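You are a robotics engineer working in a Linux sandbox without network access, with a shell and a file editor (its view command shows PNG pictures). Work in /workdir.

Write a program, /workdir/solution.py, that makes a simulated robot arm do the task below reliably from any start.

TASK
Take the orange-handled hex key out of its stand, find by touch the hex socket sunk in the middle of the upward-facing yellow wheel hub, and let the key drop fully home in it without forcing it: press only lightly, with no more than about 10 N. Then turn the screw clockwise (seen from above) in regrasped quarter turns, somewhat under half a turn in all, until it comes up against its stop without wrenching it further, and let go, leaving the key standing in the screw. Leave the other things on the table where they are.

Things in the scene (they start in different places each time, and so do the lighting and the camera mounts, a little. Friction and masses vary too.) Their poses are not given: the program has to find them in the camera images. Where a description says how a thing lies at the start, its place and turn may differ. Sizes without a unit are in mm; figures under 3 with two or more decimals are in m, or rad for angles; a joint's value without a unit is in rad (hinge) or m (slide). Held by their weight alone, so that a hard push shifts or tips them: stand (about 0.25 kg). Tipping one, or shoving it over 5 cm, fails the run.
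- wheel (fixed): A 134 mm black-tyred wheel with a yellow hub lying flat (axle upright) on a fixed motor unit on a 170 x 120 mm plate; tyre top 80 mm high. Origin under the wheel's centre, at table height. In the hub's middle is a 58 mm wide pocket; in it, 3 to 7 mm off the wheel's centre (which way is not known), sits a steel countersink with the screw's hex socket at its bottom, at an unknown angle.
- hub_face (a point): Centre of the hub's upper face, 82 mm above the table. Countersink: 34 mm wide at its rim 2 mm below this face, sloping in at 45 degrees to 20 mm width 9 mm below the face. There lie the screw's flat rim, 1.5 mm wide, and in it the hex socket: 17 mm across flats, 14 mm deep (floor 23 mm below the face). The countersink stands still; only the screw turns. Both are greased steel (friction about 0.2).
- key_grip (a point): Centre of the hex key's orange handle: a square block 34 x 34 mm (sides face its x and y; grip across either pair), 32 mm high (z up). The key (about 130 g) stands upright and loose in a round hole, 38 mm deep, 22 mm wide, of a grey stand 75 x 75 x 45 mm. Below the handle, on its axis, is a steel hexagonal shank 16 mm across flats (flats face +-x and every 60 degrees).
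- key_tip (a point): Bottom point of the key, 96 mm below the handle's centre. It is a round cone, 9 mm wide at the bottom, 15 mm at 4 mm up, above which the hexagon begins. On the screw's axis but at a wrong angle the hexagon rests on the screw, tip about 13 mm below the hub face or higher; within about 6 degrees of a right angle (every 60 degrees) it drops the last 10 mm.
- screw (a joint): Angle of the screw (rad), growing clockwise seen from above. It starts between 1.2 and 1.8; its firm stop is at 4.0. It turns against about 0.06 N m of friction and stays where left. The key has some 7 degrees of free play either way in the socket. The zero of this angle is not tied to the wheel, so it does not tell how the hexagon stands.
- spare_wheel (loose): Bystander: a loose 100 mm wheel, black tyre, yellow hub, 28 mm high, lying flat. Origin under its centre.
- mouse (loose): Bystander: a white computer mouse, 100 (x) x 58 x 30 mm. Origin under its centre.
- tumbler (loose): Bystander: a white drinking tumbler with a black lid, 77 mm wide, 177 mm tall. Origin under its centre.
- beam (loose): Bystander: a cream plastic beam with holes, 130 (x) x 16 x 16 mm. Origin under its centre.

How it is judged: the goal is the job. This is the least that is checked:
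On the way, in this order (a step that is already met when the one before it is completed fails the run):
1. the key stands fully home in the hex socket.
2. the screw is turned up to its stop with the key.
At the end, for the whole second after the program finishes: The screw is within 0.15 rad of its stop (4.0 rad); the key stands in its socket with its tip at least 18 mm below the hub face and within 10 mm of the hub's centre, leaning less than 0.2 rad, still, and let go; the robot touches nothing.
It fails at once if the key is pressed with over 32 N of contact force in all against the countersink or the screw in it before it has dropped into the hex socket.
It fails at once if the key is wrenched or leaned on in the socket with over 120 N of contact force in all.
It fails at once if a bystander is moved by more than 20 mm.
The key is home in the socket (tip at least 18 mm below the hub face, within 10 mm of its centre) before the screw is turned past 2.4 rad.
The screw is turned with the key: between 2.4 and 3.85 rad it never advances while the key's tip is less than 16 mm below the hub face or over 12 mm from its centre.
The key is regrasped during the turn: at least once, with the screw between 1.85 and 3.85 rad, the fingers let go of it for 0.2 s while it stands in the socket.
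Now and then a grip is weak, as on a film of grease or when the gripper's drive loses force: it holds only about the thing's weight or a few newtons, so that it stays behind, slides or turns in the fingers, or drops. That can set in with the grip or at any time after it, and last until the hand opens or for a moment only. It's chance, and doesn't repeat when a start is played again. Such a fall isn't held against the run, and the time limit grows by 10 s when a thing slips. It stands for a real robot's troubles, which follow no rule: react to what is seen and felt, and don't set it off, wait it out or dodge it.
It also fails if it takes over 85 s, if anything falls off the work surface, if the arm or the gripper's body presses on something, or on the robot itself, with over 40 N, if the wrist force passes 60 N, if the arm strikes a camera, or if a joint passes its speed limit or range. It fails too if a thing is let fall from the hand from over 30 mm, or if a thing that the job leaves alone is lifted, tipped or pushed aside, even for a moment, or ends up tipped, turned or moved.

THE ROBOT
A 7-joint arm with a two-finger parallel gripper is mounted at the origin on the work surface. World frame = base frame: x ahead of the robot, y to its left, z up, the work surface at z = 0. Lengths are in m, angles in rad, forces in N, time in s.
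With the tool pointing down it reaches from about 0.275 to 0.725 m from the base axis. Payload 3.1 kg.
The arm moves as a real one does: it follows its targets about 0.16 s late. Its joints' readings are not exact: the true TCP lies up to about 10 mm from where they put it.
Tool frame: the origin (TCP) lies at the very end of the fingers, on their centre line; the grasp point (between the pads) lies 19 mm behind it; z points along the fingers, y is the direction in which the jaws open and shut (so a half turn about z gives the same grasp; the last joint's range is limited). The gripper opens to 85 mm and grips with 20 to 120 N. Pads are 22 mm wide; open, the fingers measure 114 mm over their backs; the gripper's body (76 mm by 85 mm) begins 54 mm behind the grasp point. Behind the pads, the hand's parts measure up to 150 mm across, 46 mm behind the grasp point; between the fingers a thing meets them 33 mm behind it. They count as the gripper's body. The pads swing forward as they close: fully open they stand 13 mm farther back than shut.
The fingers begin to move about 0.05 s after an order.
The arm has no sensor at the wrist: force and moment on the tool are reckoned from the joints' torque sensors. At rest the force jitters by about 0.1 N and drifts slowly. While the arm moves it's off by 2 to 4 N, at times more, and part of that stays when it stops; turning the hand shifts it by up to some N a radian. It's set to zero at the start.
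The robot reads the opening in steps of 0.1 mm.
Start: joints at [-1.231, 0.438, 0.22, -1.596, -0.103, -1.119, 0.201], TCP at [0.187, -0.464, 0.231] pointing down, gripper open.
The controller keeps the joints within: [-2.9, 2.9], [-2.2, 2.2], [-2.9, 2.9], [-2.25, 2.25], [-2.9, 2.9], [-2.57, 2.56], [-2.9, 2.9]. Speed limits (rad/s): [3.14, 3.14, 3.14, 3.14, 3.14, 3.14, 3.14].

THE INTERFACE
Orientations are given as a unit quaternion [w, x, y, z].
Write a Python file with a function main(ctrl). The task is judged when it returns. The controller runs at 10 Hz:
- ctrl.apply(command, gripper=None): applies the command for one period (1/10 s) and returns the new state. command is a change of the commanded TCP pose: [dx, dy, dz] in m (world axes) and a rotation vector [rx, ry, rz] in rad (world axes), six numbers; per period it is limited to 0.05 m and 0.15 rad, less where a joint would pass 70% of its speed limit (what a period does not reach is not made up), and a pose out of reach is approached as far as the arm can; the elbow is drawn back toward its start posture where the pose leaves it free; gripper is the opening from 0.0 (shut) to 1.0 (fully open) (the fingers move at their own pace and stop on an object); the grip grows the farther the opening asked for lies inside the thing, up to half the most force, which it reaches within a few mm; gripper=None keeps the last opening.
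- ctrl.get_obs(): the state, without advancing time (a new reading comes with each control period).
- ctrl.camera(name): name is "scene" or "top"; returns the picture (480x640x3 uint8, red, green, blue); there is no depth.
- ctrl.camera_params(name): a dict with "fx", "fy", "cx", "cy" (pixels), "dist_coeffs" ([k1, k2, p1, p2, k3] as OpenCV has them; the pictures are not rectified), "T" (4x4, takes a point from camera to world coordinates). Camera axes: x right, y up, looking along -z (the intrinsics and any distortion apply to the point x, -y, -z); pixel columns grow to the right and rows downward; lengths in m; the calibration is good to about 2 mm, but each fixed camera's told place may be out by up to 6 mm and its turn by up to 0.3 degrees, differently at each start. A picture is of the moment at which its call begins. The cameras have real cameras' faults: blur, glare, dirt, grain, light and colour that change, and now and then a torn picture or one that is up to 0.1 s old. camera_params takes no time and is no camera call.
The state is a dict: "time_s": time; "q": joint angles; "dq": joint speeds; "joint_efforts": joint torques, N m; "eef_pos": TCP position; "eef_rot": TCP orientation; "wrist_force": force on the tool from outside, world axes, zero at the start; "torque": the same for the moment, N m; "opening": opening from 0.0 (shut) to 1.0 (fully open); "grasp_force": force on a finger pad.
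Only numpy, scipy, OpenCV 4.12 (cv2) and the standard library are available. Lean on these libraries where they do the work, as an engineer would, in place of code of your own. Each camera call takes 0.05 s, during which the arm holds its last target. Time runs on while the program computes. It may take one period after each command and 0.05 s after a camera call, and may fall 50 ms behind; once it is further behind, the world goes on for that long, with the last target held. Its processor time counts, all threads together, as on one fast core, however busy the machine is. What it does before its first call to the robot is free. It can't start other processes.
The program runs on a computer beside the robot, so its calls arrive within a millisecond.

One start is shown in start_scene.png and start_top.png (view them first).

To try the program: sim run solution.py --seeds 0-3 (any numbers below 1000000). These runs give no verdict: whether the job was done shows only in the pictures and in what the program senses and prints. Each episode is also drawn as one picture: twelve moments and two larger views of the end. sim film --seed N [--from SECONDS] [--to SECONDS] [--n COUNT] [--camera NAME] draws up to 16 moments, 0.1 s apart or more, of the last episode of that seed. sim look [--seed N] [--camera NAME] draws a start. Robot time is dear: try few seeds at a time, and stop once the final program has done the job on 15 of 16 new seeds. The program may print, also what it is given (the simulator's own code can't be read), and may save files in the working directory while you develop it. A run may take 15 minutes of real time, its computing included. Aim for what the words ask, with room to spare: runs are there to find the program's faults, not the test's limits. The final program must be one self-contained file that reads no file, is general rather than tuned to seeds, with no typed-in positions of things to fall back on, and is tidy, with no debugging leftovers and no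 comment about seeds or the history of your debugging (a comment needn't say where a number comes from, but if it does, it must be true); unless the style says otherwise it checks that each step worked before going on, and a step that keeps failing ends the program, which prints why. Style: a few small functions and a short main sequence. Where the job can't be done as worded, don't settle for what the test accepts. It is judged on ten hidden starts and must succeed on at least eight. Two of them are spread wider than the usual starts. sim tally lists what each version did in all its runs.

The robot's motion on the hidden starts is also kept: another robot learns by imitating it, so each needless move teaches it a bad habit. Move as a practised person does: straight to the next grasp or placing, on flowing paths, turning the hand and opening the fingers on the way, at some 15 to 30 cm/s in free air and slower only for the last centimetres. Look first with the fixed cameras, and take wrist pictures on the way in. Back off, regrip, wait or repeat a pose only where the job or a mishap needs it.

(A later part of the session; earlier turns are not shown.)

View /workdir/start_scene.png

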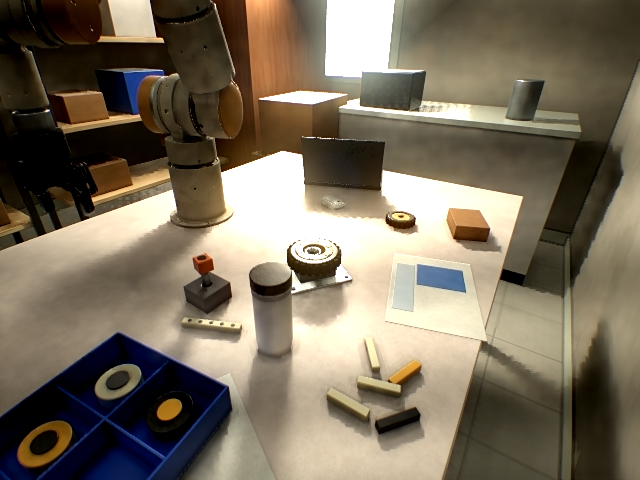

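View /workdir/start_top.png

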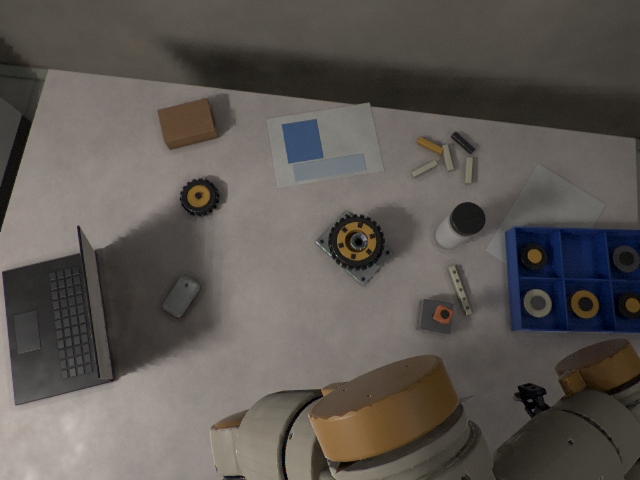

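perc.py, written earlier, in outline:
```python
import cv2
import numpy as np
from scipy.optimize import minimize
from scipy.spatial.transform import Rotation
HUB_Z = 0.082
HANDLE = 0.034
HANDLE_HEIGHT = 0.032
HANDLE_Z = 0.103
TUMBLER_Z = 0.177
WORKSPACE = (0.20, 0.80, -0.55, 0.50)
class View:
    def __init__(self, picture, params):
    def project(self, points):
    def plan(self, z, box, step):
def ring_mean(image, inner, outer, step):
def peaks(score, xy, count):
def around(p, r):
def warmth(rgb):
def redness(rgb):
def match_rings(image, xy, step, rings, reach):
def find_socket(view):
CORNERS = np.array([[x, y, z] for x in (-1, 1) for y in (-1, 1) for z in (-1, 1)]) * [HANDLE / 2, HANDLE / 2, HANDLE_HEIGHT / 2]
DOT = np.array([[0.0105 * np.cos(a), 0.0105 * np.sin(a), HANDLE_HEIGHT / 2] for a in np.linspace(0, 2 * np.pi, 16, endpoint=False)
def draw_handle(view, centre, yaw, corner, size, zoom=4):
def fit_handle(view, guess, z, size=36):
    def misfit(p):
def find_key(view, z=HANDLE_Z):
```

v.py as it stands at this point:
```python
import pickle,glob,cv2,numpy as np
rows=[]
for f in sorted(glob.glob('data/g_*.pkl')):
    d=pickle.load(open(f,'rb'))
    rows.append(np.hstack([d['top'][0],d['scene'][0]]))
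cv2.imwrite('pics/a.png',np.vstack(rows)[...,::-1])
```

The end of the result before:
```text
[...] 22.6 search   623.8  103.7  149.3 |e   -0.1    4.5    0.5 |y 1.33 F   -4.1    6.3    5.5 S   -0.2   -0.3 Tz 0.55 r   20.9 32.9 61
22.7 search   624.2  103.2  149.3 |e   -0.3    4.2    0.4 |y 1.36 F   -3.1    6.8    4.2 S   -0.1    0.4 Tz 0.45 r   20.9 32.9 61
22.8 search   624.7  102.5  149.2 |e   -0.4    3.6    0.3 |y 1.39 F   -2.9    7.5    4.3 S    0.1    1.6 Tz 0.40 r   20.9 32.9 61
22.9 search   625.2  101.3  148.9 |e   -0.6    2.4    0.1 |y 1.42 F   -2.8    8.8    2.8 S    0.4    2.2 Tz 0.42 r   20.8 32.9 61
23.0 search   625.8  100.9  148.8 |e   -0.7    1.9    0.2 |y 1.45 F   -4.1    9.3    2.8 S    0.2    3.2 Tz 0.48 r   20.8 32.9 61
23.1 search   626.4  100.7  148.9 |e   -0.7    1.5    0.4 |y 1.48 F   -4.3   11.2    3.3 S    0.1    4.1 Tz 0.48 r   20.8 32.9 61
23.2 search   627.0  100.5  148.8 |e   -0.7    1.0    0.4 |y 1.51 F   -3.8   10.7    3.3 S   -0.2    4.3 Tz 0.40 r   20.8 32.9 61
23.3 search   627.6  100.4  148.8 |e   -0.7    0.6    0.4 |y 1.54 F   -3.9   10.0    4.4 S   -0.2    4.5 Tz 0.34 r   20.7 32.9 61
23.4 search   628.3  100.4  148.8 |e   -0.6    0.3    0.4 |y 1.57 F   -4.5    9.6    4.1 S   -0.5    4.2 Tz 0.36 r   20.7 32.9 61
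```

```bash
cd /workdir; cat > crop.py <<'E'
from perc import *
import pickle,sys
rows=[]
for f in sys.argv[1:]:
    log,pics,P,notes=pickle.load(open(f,'rb'))
    out=[]
    for t,(im,o) in pics.items():
        if t.startswith('top') or t=='start': continue
        v=View(im,P['scene']);e=o['eef_pos']
        c=np.int32(v.project(e+[0,0,0.019])[0])
        cr=cv2.resize(im[c[1]-45:c[1]+55,c[0]-30:c[0]+30],None,fx=4,fy=4,interpolation=cv2.INTER_CUBIC)
        cv2.putText(cr,t,(2,390),0,.6,(255,0,0),2);out.append(cr)
    out=(out+[np.zeros_like(out[0])]*8)[:8]
    rows.append(np.hstack(out))
cv2.imwrite('pics/a.png',np.vstack(rows)[...,::-1])
E
python3 crop.py data/r_2465333.pkl
```

View /workdir/pics/a.png

View /workdir/pics/film_4_1.png

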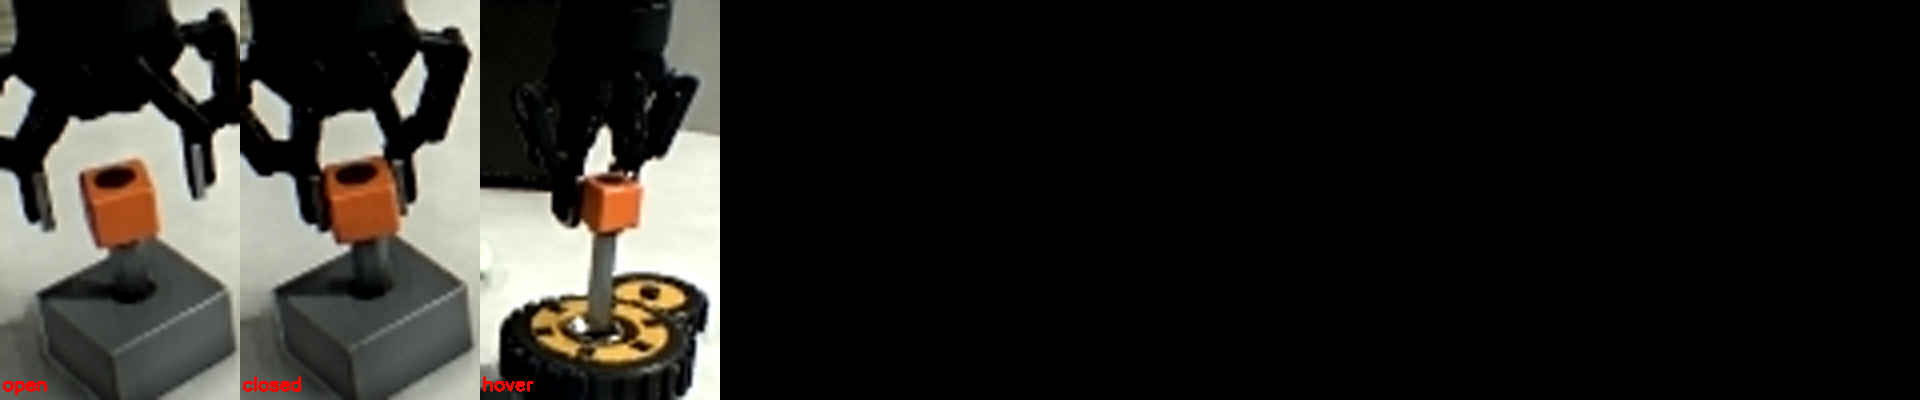

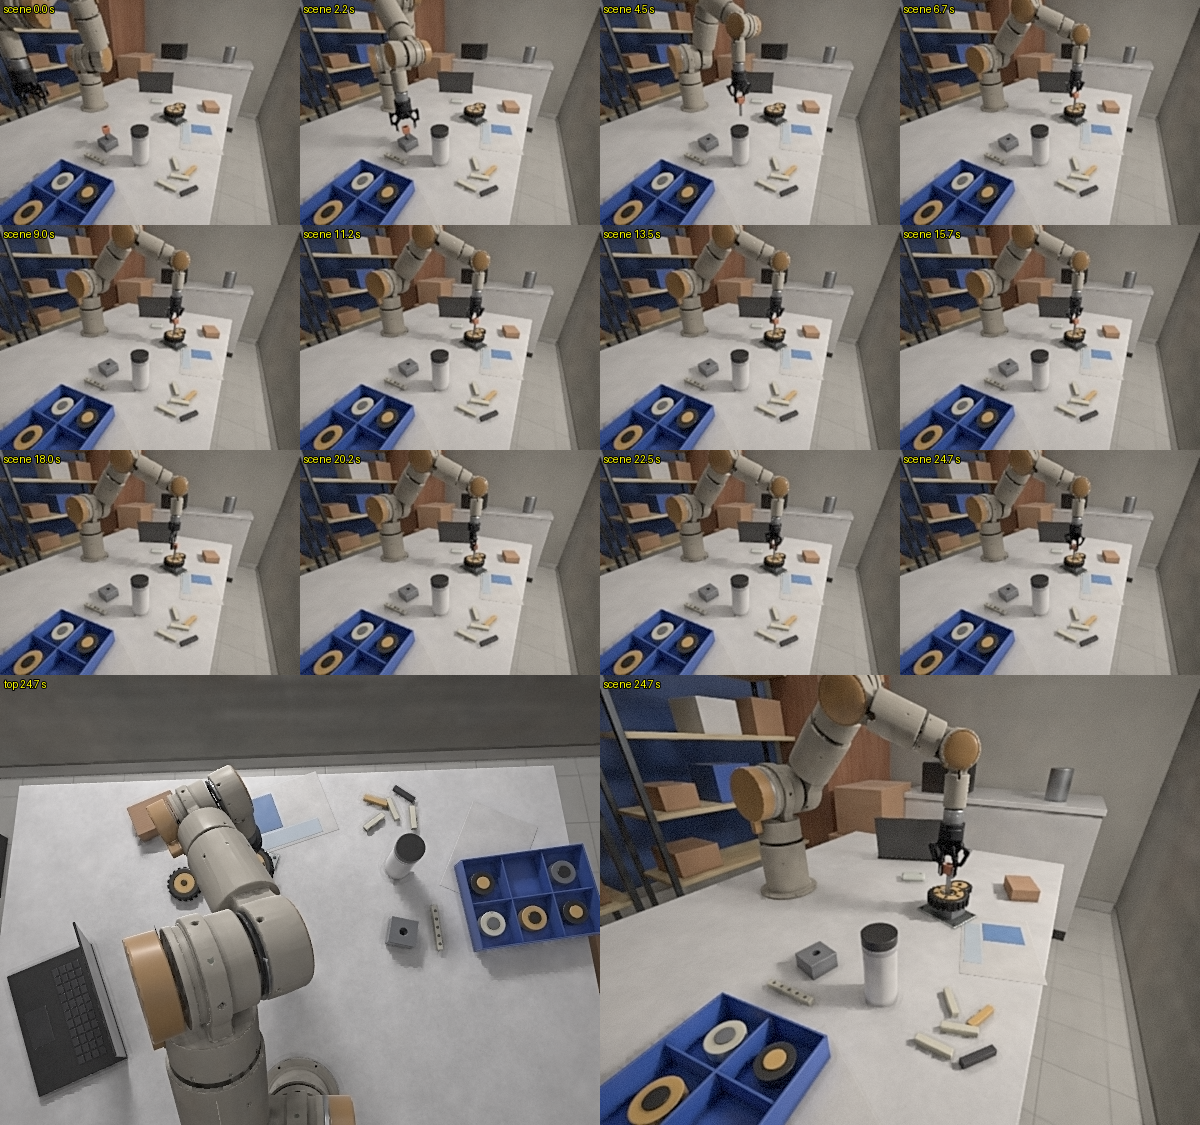

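```bash
cd /workdir; python3 - <<'E'
import pickle,numpy as np
log,*_=pickle.load(open('data/r_2465333.pkl','rb'))
f=lambda v,n=1:' '.join(('%%6.%df'%n)%x for x in np.ravel(v))
q0=None
for o in log:
    if 11.9<o['time_s']<17.2:
        if q0 is None:q0=o['q']
        print('%.1f'%o['time_s'],f(o['pos']*1e3),'|',f((o['q']-q0)[:6]*1e3),'|',f(o['joint_efforts']),'|',f(o['wrist_force'][2]))
E
sim tally
```

```text
12.0  617.1  130.5  153.1 |    0.0    0.0    0.0    0.0    0.0    0.0 |   14.3  -59.8  -12.9   23.3    1.3    2.9   -0.3 |    1.4
12.1  617.0  130.5  152.9 |    0.3    0.1   -0.4    0.0    0.2    0.5 |   14.4  -59.6  -12.8   20.8    1.3    2.9   -0.4 |    1.8
12.2  616.9  130.6  152.8 |    0.6    0.2   -0.8    0.0    0.4    0.9 |   14.3  -59.8  -12.9   18.0    1.3    3.0   -0.3 |    1.7
12.3  616.8  130.7  152.7 |    0.9    0.2   -1.1   -0.0    0.6    1.3 |   14.3  -59.6  -12.9   14.7    1.2    3.1   -0.3 |    1.9
12.4  616.7  130.7  152.7 |    1.1    0.2   -1.5   -0.1    0.8    1.8 |   14.5  -60.2  -12.7   10.9    1.2    3.2   -0.3 |    1.7
12.5  616.6  130.8  152.5 |    1.4    0.1   -1.9   -0.6    1.0    2.5 |   14.3  -60.8  -12.9   10.5    1.3    3.0   -0.3 |    3.9
12.6  616.5  130.8  152.6 |    1.8   -0.2   -2.2   -1.5    0.9    3.3 |   13.6  -61.1  -13.2    9.7    1.5    2.8   -0.2 |    7.1
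12.7  616.4  130.9  152.7 |    2.1   -0.3   -2.5   -1.9    1.1    3.7 |   13.4  -62.3  -13.2    9.4    1.6    2.7   -0.2 |    8.5
12.8  616.4  131.0  153.0 |    2.3   -0.3   -2.8   -1.9    1.2    3.8 |   13.6  -64.2  -13.1    9.5    1.6    2.6   -0.2 |    8.1
12.9  616.3  131.0  153.3 |    2.5   -0.3   -2.9   -1.9    1.3    3.8 |   13.7  -66.5  -13.1   10.0    1.7    2.1   -0.2 |    7.8
13.0  616.3  131.1  153.6 |    2.6   -0.2   -3.0   -2.0    1.4    3.8 |   13.9  -68.5  -12.9   10.8    1.8    1.6   -0.2 |    7.7
13.1  616.3  131.1  153.8 |    2.7   -0.3   -3.1   -1.9    1.5    3.8 |   13.9  -70.3  -12.9   11.7    1.8    1.1   -0.2 |    7.4
13.2  616.3  131.1  154.0 |    2.7   -0.2   -3.2   -2.0    1.7    3.8 |   14.1  -72.0  -12.7   12.6    1.9    0.6   -0.3 |    7.3
13.3  616.3  131.1  154.2 |    2.7   -0.2   -3.3   -2.0    1.7    3.8 |   14.1  -73.4  -12.7   13.4    1.9    0.1   -0.3 |    7.4
13.4  616.3  131.1  154.4 |    2.8   -0.2   -3.3   -2.0    1.8    3.8 |   14.2  -74.8  -12.6   14.3    1.9   -0.4   -0.3 |    7.5
13.5  616.3  131.1  154.6 |    2.8   -0.2   -3.3   -2.0    1.9    3.8 |   14.2  -76.2  -12.7   15.1    2.0   -0.9   -0.3 |    7.5
13.6  616.3  131.1  154.9 |    2.8   -0.2   -3.4   -2.0    2.0    3.8 |   14.2  -77.8  -12.6   16.0    2.0   -1.4   -0.4 |    7.5
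13.7  616.3  131.1  155.1 |    2.8   -0.2   -3.4   -2.0    2.1    3.8 |   14.2  -79.3  -12.6   16.9    2.0   -1.9   -0.4 |    7.3
13.8  616.3  131.1  155.3 |    2.8   -0.2   -3.4   -2.0    2.1    3.7 |    7.7  -84.7   -7.0   15.4    1.0   -2.5   -0.4 |    6.6
13.9  616.3  131.1  155.4 |    2.7   -0.2   -3.4   -2.1    2.0    3.4 |   -7.4  -94.5    6.3    9.8   -2.8   -2.7   -0.4 |    5.9
14.0  616.2  131.1  155.5 |    2.4   -0.3    0.3   -3.2    0.8    3.5 |  -18.4 -104.3    5.9    8.4   -5.0   -3.1   -0.4 |    5.5
14.1  616.2  130.9  155.6 |    0.8    0.6    8.4   -7.9   -2.2    3.0 |  -24.3 -124.8    1.3   12.7   -6.4   -4.1   -0.3 |   -1.2
14.2  616.2  130.9  155.2 |   -4.6   -2.5   14.9  -10.8   -7.6    1.1 |  -17.2 -116.2    0.4   12.3   -5.4   -4.3   -0.1 |   -1.3
14.3  616.2  130.9  154.9 |   -8.1   -5.6   17.1  -11.4   -9.7    0.3 |  -16.5 -111.9    2.2   11.4   -5.8   -3.9   -0.3 |   -1.1
14.4  616.2  130.9  154.5 |   -9.2   -6.6   17.3  -11.8  -10.1    0.1 |  -17.3 -113.9    2.4   11.7   -5.9   -3.8   -0.3 |   -1.7
14.5  616.2  130.9  154.2 |   -9.2   -6.6   17.4  -12.1  -10.1    0.1 |  -17.1 -113.9   -0.4   12.0   -5.8   -3.5   -0.3 |   -1.8
14.6  616.2  130.9  153.8 |   -9.2   -6.6   17.4  -12.1  -10.1    0.1 |  -15.0 -111.0   -4.7   12.0   -5.4   -3.0   -0.3 |   -2.0
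14.7  616.2  130.9  153.5 |   -9.2   -6.6   17.4  -12.1  -10.1    0.1 |  -11.7 -106.4  -10.2   12.1   -4.7   -2.1   -0.3 |   -2.0
14.8  616.2  130.9  153.1 |   -9.2   -6.6   17.2  -12.1  -10.1    0.2 |   -7.5 -100.4  -14.4   12.2   -3.7   -0.8   -0.3 |   -1.9
14.9  616.2  130.9  152.8 |   -9.2   -6.6   15.1  -12.0  -10.1    0.1 |   -3.1  -92.9  -13.3   12.4   -2.7    0.7   -0.3 |   -1.9
15.0  616.2  130.9  152.4 |   -9.3   -6.6   13.2  -12.1  -10.1    0.1 |    3.4  -83.5  -12.5   12.3   -1.1    2.6   -0.3 |   -1.4
15.1  616.2  130.9  152.1 |   -9.2   -6.7   12.1  -12.1  -10.0    1.6 |   10.6  -72.8  -12.9   12.4    0.6    2.6   -0.3 |   -0.6
15.2  616.2  130.9  151.7 |   -9.0   -6.7   11.1  -12.2   -9.5    3.0 |   15.5  -60.6  -13.3   12.4    1.3    2.9   -0.3 |    0.4
15.3  616.1  131.0  151.4 |   -7.9   -6.5    9.8  -11.9   -8.3    4.4 |   14.5  -57.0  -12.7   12.3    1.1    2.9   -0.3 |    0.6
15.4  616.1  131.0  151.1 |   -6.1   -4.7    8.9  -11.9   -7.5    5.1 |   13.4  -59.6  -13.3   11.0    1.2    3.2   -0.3 |    6.8
15.5  615.9  131.0  151.3 |   -5.1   -4.3    8.1  -11.6   -7.5    5.2 |   11.3  -57.8   -9.2    8.1    1.0    3.7   -0.4 |    9.7
15.6  615.7  130.9  151.7 |   -5.3   -4.7    8.0  -12.9   -7.7    5.6 |   -2.2  -69.1    4.4    8.4   -2.0    3.6   -0.4 |   13.1
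15.7  615.5  130.9  152.1 |   -5.6   -5.0    9.9  -15.1   -8.8    5.4 |  -16.8  -82.3    6.2    7.1   -4.8    3.4   -0.4 |   17.6
15.8  615.4  130.5  152.5 |   -6.5   -4.3   15.5  -18.9  -10.8    6.2 |  -18.8  -95.9    4.8    8.5   -5.0    2.9   -0.3 |    1.3
15.9  615.2  130.5  152.3 |   -9.1   -4.5   20.9  -23.5  -13.4    6.0 |  -20.3 -111.5    4.7   12.3   -5.7    3.2   -0.4 |    1.6
16.0  615.1  130.3  152.2 |  -13.2   -5.2   26.5  -26.1  -17.8    5.4 |  -17.7 -110.3    3.8   10.0   -5.0    3.7   -0.4 |    7.7
16.1  614.8  130.1  152.4 |  -16.9   -6.6   31.0  -29.4  -20.7    5.5 |  -17.2 -110.1    5.2    9.8   -4.8    4.1   -0.4 |    8.5
16.2  614.6  129.8  152.8 |  -20.0   -8.1   35.2  -32.7  -23.6    5.7 |  -18.0 -111.1    4.8   10.3   -5.0    4.1   -0.4 |    6.7
16.3  614.4  129.5  152.9 |  -23.2   -9.6   39.2  -36.1  -26.2    6.3 |  -18.2 -111.4    4.7   10.6   -5.0    3.8   -0.3 |    5.4
16.4  614.2  129.1  153.0 |  -26.4  -11.1   43.3  -39.3  -28.9    6.7 |  -18.8 -115.3    6.4   10.9   -5.0    4.0   -0.3 |    3.3
16.5  614.0  128.7  153.0 |  -30.5  -13.5   48.6  -43.1  -31.6    7.6 |  -18.2 -115.9    4.7   12.4   -5.2    4.0   -0.3 |    0.8
16.6  613.8  128.4  152.7 |  -34.3  -16.6   53.2  -45.7  -33.6    9.1 |  -16.3 -111.7    2.1   12.6   -5.2    3.8   -0.1 |    1.0
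16.7  613.6  128.2  152.5 |  -35.6  -18.3   54.0  -46.8  -33.6   10.6 |  -17.1 -111.9   -0.6   12.3   -5.1    3.7   -0.2 |    1.2
16.8  613.4  127.9  152.3 |  -35.6  -18.9   53.9  -47.3  -33.8   11.3 |  -19.6 -114.4   -4.6   11.4   -4.3    4.1   -0.3 |    1.2
16.9  613.2  127.5  152.1 |  -36.5  -19.8   54.0  -49.2  -33.8   12.7 |  -20.4 -114.4    0.4   11.5   -5.6    3.9   -0.3 |    1.2
17.0  612.9  127.2  152.0 |  -38.8  -21.1   54.9  -52.1  -34.2   14.8 |  -19.7 -113.1    5.1   11.4   -6.5    3.4   -0.2 |    1.5
17.1  612.7  127.0  151.8 |  -41.5  -22.4   58.1  -55.4  -37.1   15.6 |  -19.9 -113.2    3.1   11.7   -6.0    3.5   -0.2 |    1.3
17.2  612.5  126.8  151.7 |  -44.2  -23.6   61.3  -58.5  -39.6   16.4 |  -20.3 -112.9    2.9   11.4   -6.0    3.3   -0.1 |    1.4
version 1, grab.py: 2 runs, on seeds 0-1; peak wrist force 0 N, highest fall 0 mm, largest shift of a thing to be left alone 0 mm
version 2, ex1.py: 1 runs, on seeds 1; peak wrist force 11 N, highest fall 0 mm, largest shift of a thing to be left alone 2 mm
version 3, dev.py: 1 runs, on seeds 1; peak wrist force 18 N, highest fall 0 mm, largest shift of a thing to be left alone 2 mm
The program as it stands hasn't run.
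```

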